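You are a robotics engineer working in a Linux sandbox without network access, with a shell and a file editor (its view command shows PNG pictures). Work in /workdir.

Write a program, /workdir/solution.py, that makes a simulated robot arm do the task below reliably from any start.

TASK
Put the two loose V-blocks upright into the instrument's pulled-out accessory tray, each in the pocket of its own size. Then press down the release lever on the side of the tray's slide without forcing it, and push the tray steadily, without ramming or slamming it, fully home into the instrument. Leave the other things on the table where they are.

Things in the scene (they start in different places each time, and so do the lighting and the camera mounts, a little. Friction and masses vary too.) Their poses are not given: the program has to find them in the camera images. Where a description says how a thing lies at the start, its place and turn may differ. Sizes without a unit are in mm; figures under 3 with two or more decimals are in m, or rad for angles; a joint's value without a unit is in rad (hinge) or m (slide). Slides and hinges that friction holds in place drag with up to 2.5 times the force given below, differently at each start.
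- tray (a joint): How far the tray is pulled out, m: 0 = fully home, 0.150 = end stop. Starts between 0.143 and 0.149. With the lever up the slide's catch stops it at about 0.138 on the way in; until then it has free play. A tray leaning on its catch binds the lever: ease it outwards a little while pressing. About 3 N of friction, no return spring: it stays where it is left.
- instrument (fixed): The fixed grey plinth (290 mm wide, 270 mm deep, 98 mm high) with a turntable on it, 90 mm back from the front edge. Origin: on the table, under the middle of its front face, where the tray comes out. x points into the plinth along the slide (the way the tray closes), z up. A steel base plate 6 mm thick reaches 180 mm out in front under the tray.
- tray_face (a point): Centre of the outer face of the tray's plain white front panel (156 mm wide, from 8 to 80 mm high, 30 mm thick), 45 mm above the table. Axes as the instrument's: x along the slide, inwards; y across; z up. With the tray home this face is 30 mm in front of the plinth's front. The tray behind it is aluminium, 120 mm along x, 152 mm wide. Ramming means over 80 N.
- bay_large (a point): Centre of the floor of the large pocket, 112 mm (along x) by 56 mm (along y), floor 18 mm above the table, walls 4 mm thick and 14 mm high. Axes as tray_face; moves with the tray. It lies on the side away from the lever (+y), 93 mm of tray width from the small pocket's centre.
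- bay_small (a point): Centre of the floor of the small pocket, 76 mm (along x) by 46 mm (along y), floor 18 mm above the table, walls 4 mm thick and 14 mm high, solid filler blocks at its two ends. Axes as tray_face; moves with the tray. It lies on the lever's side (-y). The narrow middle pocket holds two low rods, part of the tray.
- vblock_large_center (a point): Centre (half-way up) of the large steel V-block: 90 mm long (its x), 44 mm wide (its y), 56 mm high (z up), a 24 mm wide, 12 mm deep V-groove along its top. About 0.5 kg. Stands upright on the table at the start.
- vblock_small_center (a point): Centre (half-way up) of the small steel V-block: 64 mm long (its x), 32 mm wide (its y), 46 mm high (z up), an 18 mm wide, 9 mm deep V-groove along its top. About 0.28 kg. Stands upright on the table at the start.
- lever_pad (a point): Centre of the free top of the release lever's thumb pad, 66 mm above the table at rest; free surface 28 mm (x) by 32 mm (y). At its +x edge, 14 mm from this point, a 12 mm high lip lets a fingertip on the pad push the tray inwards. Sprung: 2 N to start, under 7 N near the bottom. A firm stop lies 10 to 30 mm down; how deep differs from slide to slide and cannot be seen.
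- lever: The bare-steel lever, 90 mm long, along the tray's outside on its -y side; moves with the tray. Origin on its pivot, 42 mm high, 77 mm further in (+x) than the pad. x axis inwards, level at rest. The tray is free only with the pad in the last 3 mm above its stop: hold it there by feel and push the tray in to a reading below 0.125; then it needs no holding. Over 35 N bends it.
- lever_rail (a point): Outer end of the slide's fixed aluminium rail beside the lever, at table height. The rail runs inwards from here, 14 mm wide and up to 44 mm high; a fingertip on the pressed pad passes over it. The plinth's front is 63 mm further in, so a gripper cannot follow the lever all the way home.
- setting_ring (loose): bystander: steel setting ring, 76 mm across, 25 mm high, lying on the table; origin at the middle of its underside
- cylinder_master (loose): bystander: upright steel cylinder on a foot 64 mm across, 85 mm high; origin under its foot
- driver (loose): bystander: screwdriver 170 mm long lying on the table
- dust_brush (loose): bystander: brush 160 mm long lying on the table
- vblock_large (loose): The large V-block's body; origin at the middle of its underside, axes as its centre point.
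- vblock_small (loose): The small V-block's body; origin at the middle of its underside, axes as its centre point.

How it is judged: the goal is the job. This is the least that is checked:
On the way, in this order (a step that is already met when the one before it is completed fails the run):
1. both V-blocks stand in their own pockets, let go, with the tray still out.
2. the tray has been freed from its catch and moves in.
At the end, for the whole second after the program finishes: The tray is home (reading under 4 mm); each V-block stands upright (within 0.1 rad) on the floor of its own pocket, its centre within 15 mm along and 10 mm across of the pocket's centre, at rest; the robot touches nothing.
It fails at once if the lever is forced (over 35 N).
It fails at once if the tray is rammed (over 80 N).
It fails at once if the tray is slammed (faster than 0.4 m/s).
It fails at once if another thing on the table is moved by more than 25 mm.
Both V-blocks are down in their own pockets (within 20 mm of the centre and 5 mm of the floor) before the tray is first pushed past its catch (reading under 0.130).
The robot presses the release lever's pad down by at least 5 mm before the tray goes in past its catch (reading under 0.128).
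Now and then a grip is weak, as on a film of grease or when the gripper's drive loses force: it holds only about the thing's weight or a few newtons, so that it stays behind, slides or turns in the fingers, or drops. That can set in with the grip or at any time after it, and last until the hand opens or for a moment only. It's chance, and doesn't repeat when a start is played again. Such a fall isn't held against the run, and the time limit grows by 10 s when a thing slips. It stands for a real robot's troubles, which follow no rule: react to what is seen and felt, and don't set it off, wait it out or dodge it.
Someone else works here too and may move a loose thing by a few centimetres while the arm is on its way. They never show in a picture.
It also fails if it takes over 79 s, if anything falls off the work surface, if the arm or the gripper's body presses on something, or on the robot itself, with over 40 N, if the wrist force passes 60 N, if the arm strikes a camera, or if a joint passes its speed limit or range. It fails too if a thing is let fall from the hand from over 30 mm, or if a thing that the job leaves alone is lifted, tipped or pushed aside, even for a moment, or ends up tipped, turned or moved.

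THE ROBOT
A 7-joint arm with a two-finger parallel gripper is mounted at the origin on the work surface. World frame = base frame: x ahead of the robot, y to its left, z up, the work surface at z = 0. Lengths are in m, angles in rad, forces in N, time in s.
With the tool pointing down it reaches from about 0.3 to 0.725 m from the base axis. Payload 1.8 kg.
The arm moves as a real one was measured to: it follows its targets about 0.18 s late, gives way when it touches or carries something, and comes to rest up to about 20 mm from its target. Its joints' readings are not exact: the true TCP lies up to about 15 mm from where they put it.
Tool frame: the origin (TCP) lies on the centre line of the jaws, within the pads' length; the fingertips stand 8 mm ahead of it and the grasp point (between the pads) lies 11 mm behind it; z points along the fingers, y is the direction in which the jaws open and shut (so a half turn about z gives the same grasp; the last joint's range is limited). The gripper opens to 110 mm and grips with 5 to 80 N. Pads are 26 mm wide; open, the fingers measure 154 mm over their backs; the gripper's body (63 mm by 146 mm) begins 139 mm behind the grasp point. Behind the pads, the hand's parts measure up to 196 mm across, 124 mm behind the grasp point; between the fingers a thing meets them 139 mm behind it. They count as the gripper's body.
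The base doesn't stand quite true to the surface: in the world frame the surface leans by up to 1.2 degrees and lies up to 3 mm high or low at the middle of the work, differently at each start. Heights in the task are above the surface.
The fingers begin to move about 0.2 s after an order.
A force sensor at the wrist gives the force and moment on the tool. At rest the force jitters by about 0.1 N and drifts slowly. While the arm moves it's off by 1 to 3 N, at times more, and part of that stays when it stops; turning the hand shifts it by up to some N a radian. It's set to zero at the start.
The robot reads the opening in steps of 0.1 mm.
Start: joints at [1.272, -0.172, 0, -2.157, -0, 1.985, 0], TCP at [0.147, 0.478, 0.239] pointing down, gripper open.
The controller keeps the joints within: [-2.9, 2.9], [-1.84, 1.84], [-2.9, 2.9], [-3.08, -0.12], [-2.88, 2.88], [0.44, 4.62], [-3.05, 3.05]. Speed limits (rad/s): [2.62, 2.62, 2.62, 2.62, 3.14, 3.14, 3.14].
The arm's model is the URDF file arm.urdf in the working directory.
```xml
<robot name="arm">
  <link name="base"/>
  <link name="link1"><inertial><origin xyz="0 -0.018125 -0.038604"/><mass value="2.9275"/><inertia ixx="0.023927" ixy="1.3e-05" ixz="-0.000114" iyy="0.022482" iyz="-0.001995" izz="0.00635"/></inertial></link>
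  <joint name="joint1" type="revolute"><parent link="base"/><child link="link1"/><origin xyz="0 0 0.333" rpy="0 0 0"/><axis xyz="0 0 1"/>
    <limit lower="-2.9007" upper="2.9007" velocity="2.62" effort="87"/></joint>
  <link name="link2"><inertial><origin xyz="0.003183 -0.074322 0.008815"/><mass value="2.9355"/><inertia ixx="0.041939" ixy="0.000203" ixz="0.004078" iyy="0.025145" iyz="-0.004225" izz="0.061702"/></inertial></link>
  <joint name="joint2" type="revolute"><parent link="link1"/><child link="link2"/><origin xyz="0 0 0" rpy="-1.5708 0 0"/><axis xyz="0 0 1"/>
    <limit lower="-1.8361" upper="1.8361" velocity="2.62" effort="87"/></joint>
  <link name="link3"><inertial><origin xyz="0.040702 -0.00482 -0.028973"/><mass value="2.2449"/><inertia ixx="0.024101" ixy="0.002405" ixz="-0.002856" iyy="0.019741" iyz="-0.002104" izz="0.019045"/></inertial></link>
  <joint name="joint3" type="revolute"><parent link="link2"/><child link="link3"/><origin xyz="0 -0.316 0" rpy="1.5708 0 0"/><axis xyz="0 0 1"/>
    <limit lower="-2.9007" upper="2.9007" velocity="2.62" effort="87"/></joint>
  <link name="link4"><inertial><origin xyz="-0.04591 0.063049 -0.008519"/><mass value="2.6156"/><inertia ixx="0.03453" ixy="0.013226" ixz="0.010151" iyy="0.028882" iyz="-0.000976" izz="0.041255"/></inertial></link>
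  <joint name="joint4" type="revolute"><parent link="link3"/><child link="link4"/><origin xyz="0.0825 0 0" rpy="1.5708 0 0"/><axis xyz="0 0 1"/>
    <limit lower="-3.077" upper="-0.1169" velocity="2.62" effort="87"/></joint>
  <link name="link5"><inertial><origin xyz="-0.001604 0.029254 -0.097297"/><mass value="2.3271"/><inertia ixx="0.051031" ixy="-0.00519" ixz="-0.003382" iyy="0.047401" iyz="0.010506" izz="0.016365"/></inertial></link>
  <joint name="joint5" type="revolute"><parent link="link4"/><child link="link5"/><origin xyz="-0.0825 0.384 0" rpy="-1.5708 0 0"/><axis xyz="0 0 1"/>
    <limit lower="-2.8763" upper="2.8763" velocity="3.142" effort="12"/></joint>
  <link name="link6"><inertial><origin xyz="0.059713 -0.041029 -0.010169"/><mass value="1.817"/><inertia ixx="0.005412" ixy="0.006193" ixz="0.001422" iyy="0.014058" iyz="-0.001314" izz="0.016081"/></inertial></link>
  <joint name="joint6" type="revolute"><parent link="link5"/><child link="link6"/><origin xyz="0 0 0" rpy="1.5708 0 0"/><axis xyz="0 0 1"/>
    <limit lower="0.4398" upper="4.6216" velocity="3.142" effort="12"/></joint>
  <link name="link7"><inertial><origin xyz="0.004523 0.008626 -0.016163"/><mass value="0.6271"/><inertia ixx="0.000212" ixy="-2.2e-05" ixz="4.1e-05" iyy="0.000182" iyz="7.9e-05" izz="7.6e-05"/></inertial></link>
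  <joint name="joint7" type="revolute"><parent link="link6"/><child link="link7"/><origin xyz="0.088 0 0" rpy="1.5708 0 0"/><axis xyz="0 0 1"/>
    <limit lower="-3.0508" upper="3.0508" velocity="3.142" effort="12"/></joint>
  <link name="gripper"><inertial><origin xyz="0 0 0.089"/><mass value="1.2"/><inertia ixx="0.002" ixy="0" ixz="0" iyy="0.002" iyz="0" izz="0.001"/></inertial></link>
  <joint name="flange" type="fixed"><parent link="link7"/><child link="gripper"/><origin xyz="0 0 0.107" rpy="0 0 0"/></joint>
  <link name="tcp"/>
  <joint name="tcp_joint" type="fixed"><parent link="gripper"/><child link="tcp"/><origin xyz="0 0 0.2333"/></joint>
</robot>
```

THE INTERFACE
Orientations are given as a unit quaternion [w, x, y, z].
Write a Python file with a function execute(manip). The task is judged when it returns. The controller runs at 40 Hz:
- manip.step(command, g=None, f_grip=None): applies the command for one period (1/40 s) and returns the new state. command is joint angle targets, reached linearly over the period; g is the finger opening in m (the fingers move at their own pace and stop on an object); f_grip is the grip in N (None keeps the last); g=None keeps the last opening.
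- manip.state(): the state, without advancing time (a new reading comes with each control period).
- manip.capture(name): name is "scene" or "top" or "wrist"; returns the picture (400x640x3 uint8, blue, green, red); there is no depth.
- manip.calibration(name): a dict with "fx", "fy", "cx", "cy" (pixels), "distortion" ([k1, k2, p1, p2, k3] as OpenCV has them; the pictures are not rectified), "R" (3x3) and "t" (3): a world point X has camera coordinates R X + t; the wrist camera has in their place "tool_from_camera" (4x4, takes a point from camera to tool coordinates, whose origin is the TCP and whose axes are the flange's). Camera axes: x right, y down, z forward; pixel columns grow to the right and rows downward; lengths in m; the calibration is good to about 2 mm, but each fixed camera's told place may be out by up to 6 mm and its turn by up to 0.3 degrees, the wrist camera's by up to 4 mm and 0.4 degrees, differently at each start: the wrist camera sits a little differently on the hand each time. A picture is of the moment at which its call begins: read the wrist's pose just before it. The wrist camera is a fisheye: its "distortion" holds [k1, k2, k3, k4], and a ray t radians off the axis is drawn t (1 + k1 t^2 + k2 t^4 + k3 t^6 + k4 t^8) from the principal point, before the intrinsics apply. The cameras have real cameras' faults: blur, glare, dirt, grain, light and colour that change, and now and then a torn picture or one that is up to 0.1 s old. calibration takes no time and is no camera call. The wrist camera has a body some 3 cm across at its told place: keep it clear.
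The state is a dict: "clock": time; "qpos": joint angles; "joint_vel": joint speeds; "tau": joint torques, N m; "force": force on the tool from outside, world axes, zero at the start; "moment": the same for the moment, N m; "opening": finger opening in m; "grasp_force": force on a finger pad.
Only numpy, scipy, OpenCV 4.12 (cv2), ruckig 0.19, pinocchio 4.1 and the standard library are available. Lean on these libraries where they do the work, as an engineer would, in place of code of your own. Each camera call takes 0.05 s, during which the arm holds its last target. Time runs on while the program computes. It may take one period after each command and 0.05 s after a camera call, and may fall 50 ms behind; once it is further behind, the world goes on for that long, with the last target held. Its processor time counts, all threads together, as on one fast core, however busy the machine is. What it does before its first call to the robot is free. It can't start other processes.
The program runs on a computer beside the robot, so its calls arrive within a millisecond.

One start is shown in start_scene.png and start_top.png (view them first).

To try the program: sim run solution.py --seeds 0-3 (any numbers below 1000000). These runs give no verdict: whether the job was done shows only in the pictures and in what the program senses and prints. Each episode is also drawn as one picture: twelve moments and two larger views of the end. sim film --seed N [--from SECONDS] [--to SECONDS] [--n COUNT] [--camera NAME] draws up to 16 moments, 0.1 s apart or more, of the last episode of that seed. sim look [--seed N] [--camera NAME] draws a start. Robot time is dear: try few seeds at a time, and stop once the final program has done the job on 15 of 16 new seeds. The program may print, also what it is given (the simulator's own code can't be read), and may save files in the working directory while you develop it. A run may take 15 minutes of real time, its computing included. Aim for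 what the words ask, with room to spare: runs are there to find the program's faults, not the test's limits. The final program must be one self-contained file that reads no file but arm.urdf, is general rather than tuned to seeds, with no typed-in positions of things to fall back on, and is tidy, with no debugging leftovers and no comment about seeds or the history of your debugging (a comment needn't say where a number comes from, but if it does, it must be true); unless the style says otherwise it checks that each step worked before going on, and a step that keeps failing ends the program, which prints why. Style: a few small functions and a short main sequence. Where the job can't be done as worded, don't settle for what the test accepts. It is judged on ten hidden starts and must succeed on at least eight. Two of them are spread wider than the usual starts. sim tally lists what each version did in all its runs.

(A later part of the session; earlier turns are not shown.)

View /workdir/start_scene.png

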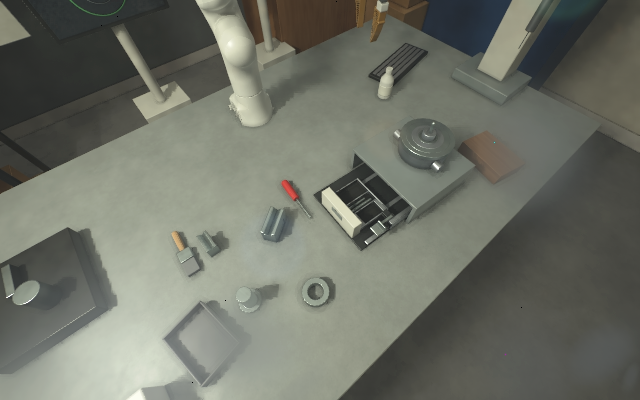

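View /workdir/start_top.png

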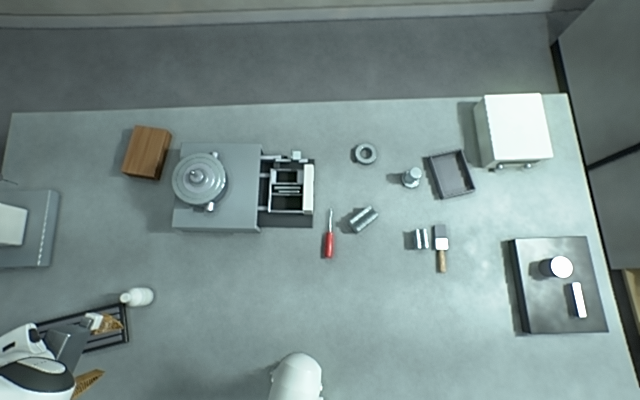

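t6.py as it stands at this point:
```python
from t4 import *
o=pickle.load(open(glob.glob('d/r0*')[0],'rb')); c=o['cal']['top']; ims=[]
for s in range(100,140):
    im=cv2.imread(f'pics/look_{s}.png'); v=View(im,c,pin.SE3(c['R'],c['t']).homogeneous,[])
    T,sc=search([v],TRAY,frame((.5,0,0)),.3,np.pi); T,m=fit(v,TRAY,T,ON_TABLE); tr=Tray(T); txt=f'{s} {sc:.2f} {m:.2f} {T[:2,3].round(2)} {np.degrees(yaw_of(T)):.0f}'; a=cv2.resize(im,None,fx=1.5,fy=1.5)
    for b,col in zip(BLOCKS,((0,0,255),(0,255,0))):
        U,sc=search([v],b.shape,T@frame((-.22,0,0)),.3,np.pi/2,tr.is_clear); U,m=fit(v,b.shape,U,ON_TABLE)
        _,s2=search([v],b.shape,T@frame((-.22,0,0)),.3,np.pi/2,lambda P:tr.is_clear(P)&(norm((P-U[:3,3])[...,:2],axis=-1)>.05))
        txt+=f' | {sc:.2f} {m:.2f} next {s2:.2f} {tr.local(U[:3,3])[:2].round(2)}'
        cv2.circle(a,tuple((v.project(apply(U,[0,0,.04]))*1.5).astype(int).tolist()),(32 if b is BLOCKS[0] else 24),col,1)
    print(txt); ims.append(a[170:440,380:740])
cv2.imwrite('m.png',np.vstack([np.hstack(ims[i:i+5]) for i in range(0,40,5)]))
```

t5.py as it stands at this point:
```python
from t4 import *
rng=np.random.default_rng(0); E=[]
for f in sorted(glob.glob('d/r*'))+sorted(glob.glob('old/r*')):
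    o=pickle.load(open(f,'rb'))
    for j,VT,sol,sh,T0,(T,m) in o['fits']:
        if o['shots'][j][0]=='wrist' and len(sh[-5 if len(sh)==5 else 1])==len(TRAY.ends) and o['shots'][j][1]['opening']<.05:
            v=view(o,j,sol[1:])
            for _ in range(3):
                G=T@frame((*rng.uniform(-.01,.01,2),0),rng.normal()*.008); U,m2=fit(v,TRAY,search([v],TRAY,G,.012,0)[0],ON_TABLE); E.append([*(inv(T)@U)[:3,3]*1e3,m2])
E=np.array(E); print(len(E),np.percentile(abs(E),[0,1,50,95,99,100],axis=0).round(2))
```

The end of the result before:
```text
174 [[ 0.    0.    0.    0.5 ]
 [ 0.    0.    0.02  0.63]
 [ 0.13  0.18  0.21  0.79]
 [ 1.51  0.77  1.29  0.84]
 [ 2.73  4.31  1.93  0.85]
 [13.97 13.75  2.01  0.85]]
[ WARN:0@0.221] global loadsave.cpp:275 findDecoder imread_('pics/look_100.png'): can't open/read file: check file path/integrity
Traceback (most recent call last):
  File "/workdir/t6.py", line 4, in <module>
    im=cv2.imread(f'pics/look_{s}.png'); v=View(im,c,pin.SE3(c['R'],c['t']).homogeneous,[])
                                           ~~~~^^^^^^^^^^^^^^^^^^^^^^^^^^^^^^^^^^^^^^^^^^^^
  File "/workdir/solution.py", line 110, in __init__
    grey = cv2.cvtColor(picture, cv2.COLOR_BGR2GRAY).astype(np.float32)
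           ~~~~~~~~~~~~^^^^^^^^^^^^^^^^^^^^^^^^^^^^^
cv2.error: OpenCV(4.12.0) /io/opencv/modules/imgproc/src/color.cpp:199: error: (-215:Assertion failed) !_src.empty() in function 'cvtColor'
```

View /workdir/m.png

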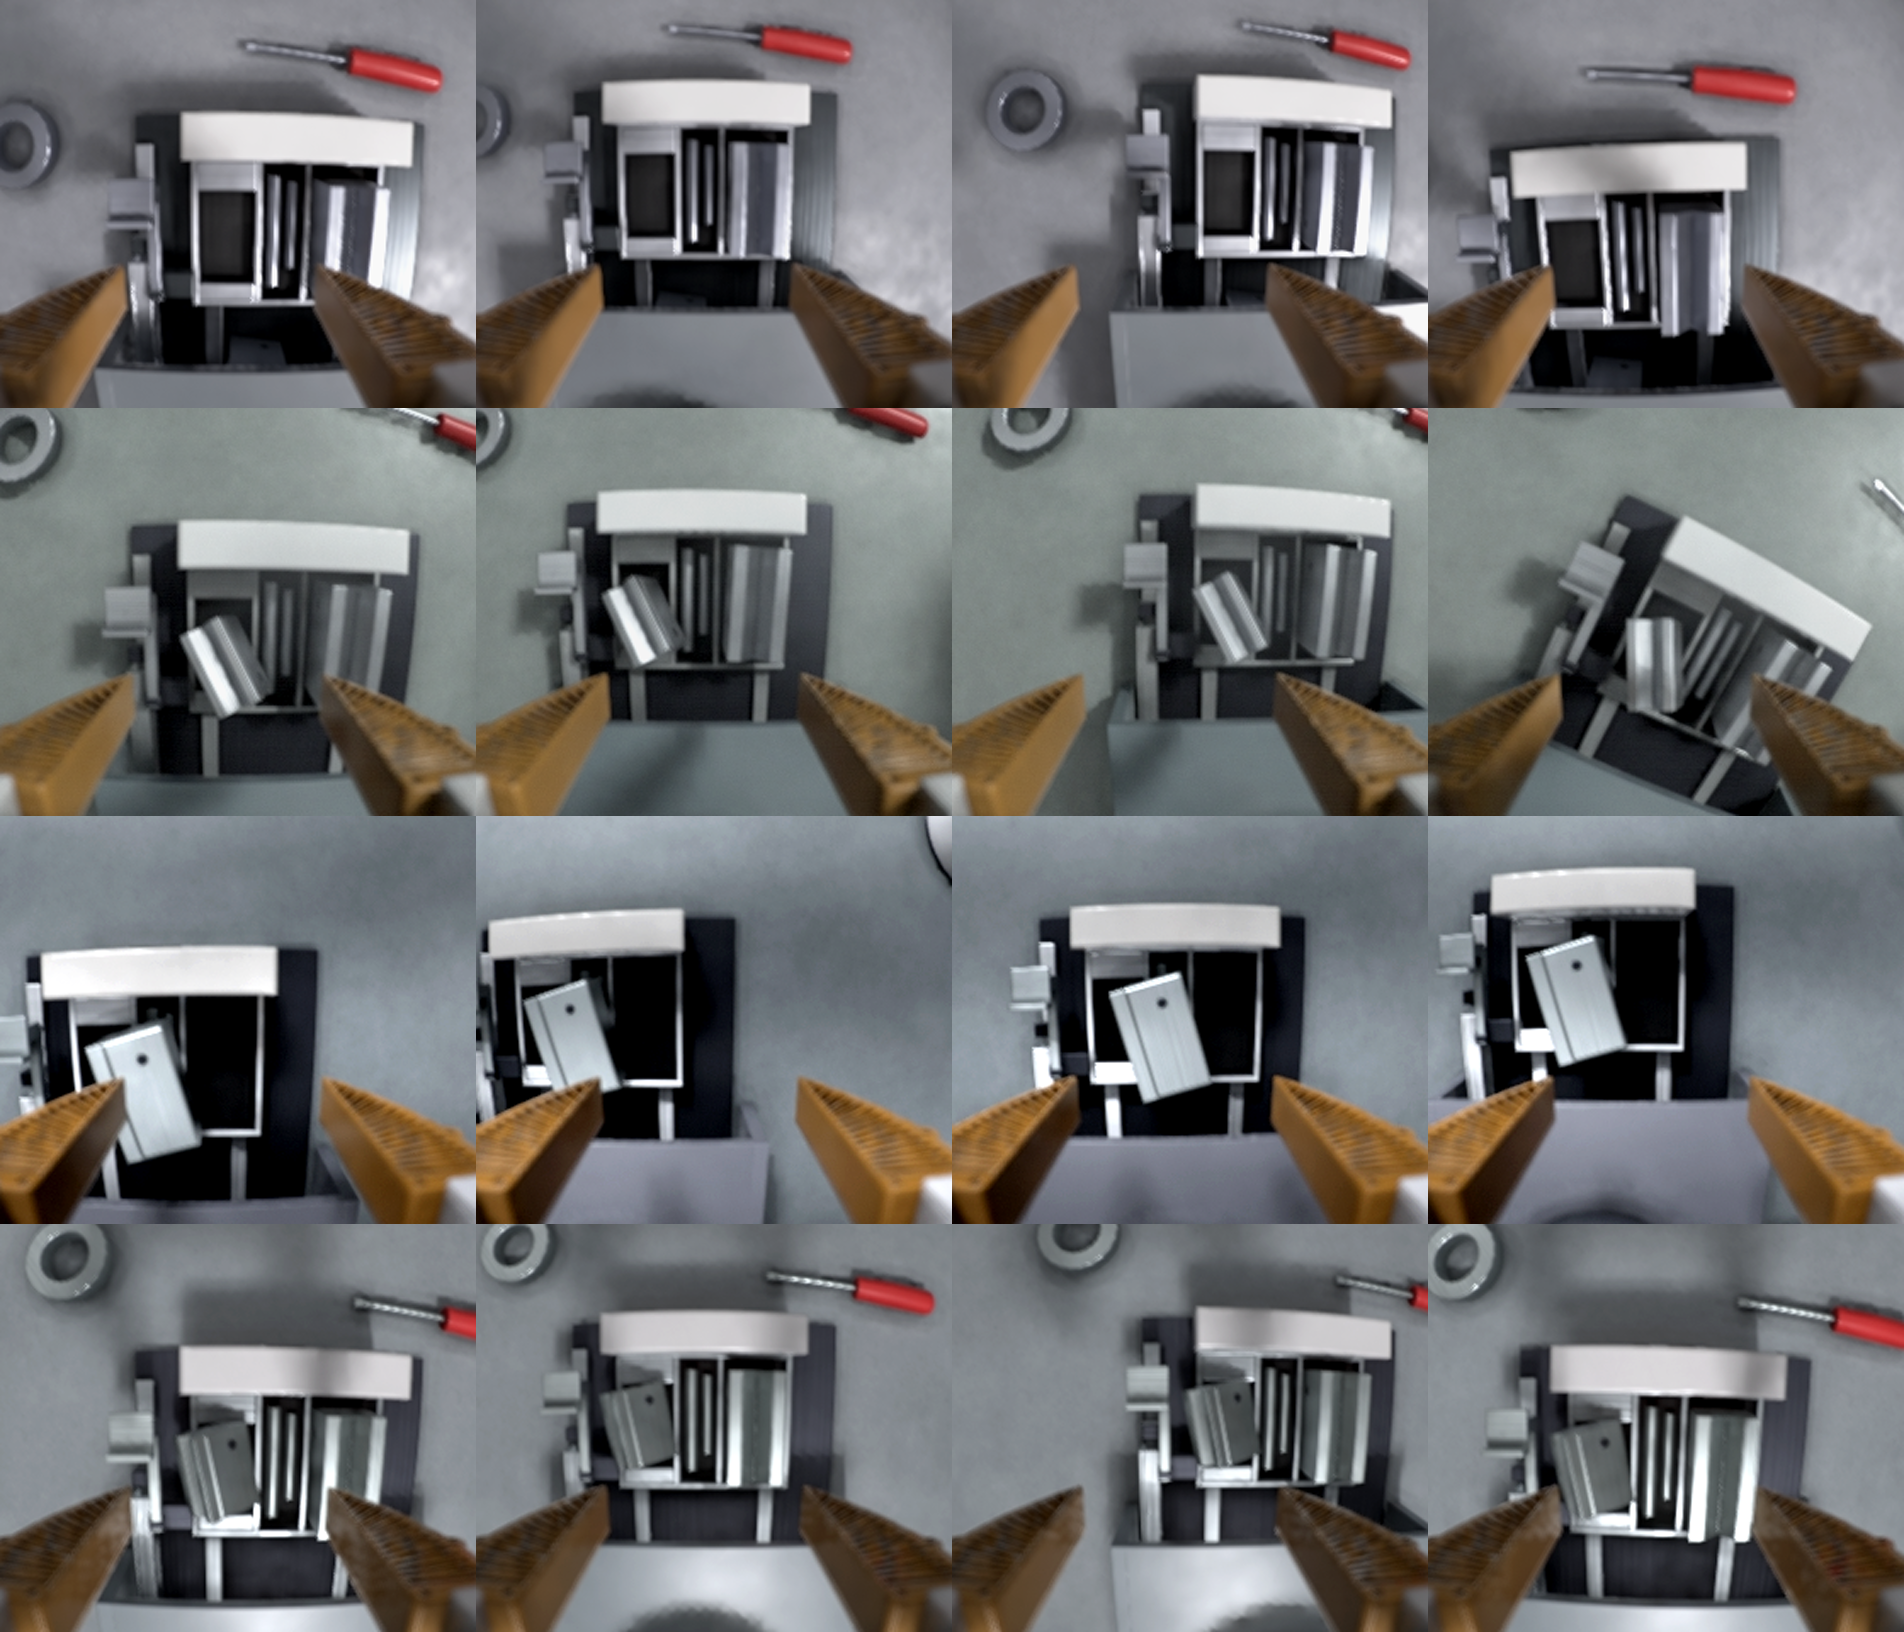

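```bash
cd /workdir; ls pics | grep look | sort -V | tail -2; sed -i "s/look_{s}.png/look_{s-93}.png/" t6.py; python3 t6.py; sed -i 's/E.append(\[\*(inv(T)@U)\[:3,3\]\*1e3,m2\])/E.append([*(inv(T)@U)[:3,3]*1e3,m2]); norm(E[-1][:2])>2 and print(f,j,np.round(E[-1],2),round(m,2),o["shots"][j][1]["opening"])/' t5.py; python3 t5.py
```

View /workdir/m.png

```text
look_45.png
look_46.png
100 0.71 0.89 [ 0.49 -0.12] 83 | 0.62 0.79 next 0.41 [-0.08  0.08] | 0.64 0.84 next 0.43 [-0.08 -0.11]
101 0.57 0.84 [ 0.58 -0.14] 88 | 0.71 0.87 next 0.38 [-0.07  0.17] | 0.66 0.77 next 0.39 [-0.11  0.06]
102 0.58 0.88 [ 0.44 -0.01] 89 | 0.75 0.87 next 0.37 [-0.24 -0.2 ] | 0.75 0.89 next 0.37 [-0.28  0.  ]
103 0.66 0.87 [ 0.48 -0.15] 100 | 0.64 0.85 next 0.37 [-0.1   0.16] | 0.65 0.80 next 0.39 [-0.21 -0.06]
104 0.57 0.87 [0.5  0.01] 83 | 0.71 0.88 next 0.39 [-0.29 -0.06] | 0.67 0.86 next 0.41 [-0.37  0.12]
105 0.58 0.85 [ 0.48 -0.  ] 90 | 0.70 0.86 next 0.44 [-0.24 -0.03] | 0.63 0.86 next 0.39 [-0.41  0.13]
106 0.63 0.87 [ 0.47 -0.04] 88 | 0.69 0.87 next 0.42 [-0.22 -0.03] | 0.56 0.84 next 0.37 [-0.36  0.01]
107 0.54 0.87 [0.47 0.01] 98 | 0.73 0.87 next 0.44 [-0.27 -0.16] | 0.66 0.84 next 0.42 [-0.33  0.13]
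108 0.49 0.82 [ 0.5  -0.14] 85 | 0.75 0.91 next 0.45 [-0.08  0.01] | 0.66 0.84 next 0.38 [-0.19 -0.05]
109 0.58 0.87 [0.42 0.03] 94 | 0.72 0.87 next 0.36 [-0.16 -0.02] | 0.71 0.86 next 0.38 [-0.3   0.06]
110 0.57 0.87 [ 0.54 -0.05] 91 | 0.79 0.91 next 0.39 [-0.27  0.18] | 0.69 0.87 next 0.39 [-0.18  0.01]
111 0.64 0.84 [ 0.57 -0.13] 101 | 0.65 0.85 next 0.42 [-0.14  0.12] | 0.64 0.84 next 0.40 [-0.1   0.22]
112 0.65 0.85 [ 0.56 -0.04] 77 | 0.66 0.83 next 0.48 [-0.12  0.05] | 0.58 0.79 next 0.37 [-0.19 -0.02]
113 0.58 0.88 [ 0.47 -0.02] 90 | 0.68 0.85 next 0.40 [-0.21 -0.05] | 0.65 0.85 next 0.43 [-0.31  0.03]
114 0.44 0.85 [ 0.54 -0.03] 96 | 0.69 0.87 next 0.44 [-0.17  0.12] | 0.68 0.86 next 0.41 [-0.3   0.27]
115 0.49 0.80 [ 0.49 -0.08] 99 | 0.54 0.74 next 0.46 [-0.28  0.17] | 0.46 0.74 next 0.33 [-0.27 -0.08]
116 0.45 0.83 [ 0.48 -0.12] 103 | 0.67 0.86 next 0.36 [-0.22  0.06] | 0.60 0.84 next 0.35 [-0.1  -0.02]
117 0.57 0.82 [0.42 0.03] 90 | 0.78 0.92 next 0.41 [-0.39 -0.1 ] | 0.69 0.87 next 0.44 [-0.19 -0.22]
118 0.57 0.87 [ 0.58 -0.04] 83 | 0.60 0.67 next 0.40 [-0.41 -0.01] | 0.62 0.75 next 0.42 [-0.22 -0.11]
119 0.58 0.88 [ 0.53 -0.13] 75 | 0.73 0.90 next 0.41 [-0.11 -0.07] | 0.71 0.89 next 0.37 [-0.32  0.05]
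120 0.66 0.85 [ 0.55 -0.13] 101 | 0.68 0.85 next 0.39 [-0.19  0.08] | 0.58 0.81 next 0.40 [-0.24  0.19]
121 0.67 0.85 [0.43 0.01] 95 | 0.67 0.81 next 0.45 [-0.17 -0.11] | 0.63 0.82 next 0.40 [-0.19 -0.01]
122 0.55 0.85 [ 0.5  -0.03] 86 | 0.58 0.77 next 0.42 [-0.37  0.  ] | 0.73 0.84 next 0.45 [-0.08 -0.13]
123 0.57 0.86 [0.49 0.01] 87 | 0.51 0.53 next 0.48 [0.09 0.09] | 0.48 0.66 next 0.37 [0.06 0.09]
124 0.53 0.86 [ 0.49 -0.11] 90 | 0.77 0.91 next 0.39 [-0.32  0.02] | 0.69 0.87 next 0.38 [-0.08  0.03]
125 0.49 0.84 [ 0.56 -0.07] 87 | 0.67 0.84 next 0.34 [-0.09  0.02] | 0.61 0.81 next 0.31 [-0.31  0.14]
126 0.56 0.87 [0.5  0.02] 103 | 0.69 0.85 next 0.49 [-0.36 -0.04] | 0.74 0.84 next 0.42 [-0.41  0.12]
127 0.56 0.86 [0.48 0.03] 104 | 0.71 0.85 next 0.47 [-0.31  0.12] | 0.66 0.86 next 0.39 [-0.34 -0.01]
128 0.66 0.89 [ 0.46 -0.01] 89 | 0.63 0.82 next 0.42 [-0.27  0.05] | 0.58 0.77 next 0.37 [-0.22 -0.2 ]
129 0.62 0.87 [ 0.48 -0.07] 98 | 0.55 0.72 next 0.41 [-0.17  0.05] | 0.55 0.79 next 0.36 [-0.24 -0.06]
130 0.60 0.86 [ 0.45 -0.05] 89 | 0.61 0.80 next 0.41 [-0.17 -0.09] | 0.63 0.78 next 0.40 [-0.2   0.12]
131 0.61 0.90 [ 0.54 -0.1 ] 76 | 0.69 0.89 next 0.39 [-0.18 -0.07] | 0.55 0.83 next 0.38 [-0.22  0.16]
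132 0.56 0.87 [ 0.55 -0.07] 102 | 0.67 0.79 next 0.39 [-0.2   0.03] | 0.56 0.82 next 0.42 [-0.2   0.15]
133 0.47 0.84 [ 0.47 -0.02] 87 | 0.63 0.76 next 0.40 [-0.2  -0.03] | 0.69 0.77 next 0.41 [-0.36  0.11]
134 0.59 0.88 [ 0.46 -0.09] 103 | 0.59 0.76 next 0.38 [-0.12 -0.07] | 0.67 0.89 next 0.46 [-0.31  0.11]
135 0.61 0.89 [ 0.45 -0.01] 104 | 0.60 0.73 next 0.40 [-0.25  0.18] | 0.48 0.61 next 0.39 [-0.25 -0.09]
136 0.61 0.88 [ 0.57 -0.02] 89 | 0.61 0.76 next 0.43 [-0.13 -0.08] | 0.58 0.83 next 0.37 [-0.23  0.01]
137 0.57 0.84 [ 0.53 -0.11] 95 | 0.66 0.85 next 0.53 [-0.25  0.22] | 0.74 0.82 next 0.40 [-0.1  -0.05]
138 0.56 0.87 [ 0.54 -0.03] 103 | 0.66 0.84 next 0.47 [-0.24  0.2 ] | 0.38 0.66 next 0.34 [0.06 0.09]
139 0.65 0.86 [ 0.43 -0.1 ] 82 | 0.71 0.85 next 0.51 [-0.05 -0.24] | 0.61 0.84 next 0.39 [-0.22 -0.12]
d/r1_28596.pkl 21 [-0.19 13.1   1.79  0.64] 0.79 0.029643000000000003
d/r1_28596.pkl 31 [-0.09 13.75  1.69  0.63] 0.76 0.029274
old/r0_6926.pkl 16 [-2.73  0.02  2.    0.64] 0.63 0.000492
old/r0_6926.pkl 16 [-2.73  0.05  2.01  0.64] 0.63 0.000492
old/r0_6926.pkl 16 [-2.65  0.05  1.9   0.64] 0.63 0.000492
old/r4_8540.pkl 22 [-13.97   0.63  -0.14   0.5 ] 0.75 0.000492
old/r4_8540.pkl 24 [ 2.7  -0.7  -1.31  0.63] 0.61 0.000492
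old/r4_8540.pkl 24 [ 2.65 -0.69 -1.27  0.63] 0.61 0.000492
old/r4_8540.pkl 24 [ 2.65 -0.7  -1.28  0.63] 0.61 0.000492
old/r4_8540.pkl 25 [ 2.04 -0.68 -0.23  0.63] 0.62 0.000492
174 [[ 0.    0.    0.    0.5 ]
 [ 0.    0.    0.02  0.63]
 [ 0.13  0.18  0.21  0.79]
 [ 1.51  0.77  1.29  0.84]
 [ 2.73  4.31  1.93  0.85]
 [13.97 13.75  2.01  0.85]]
```

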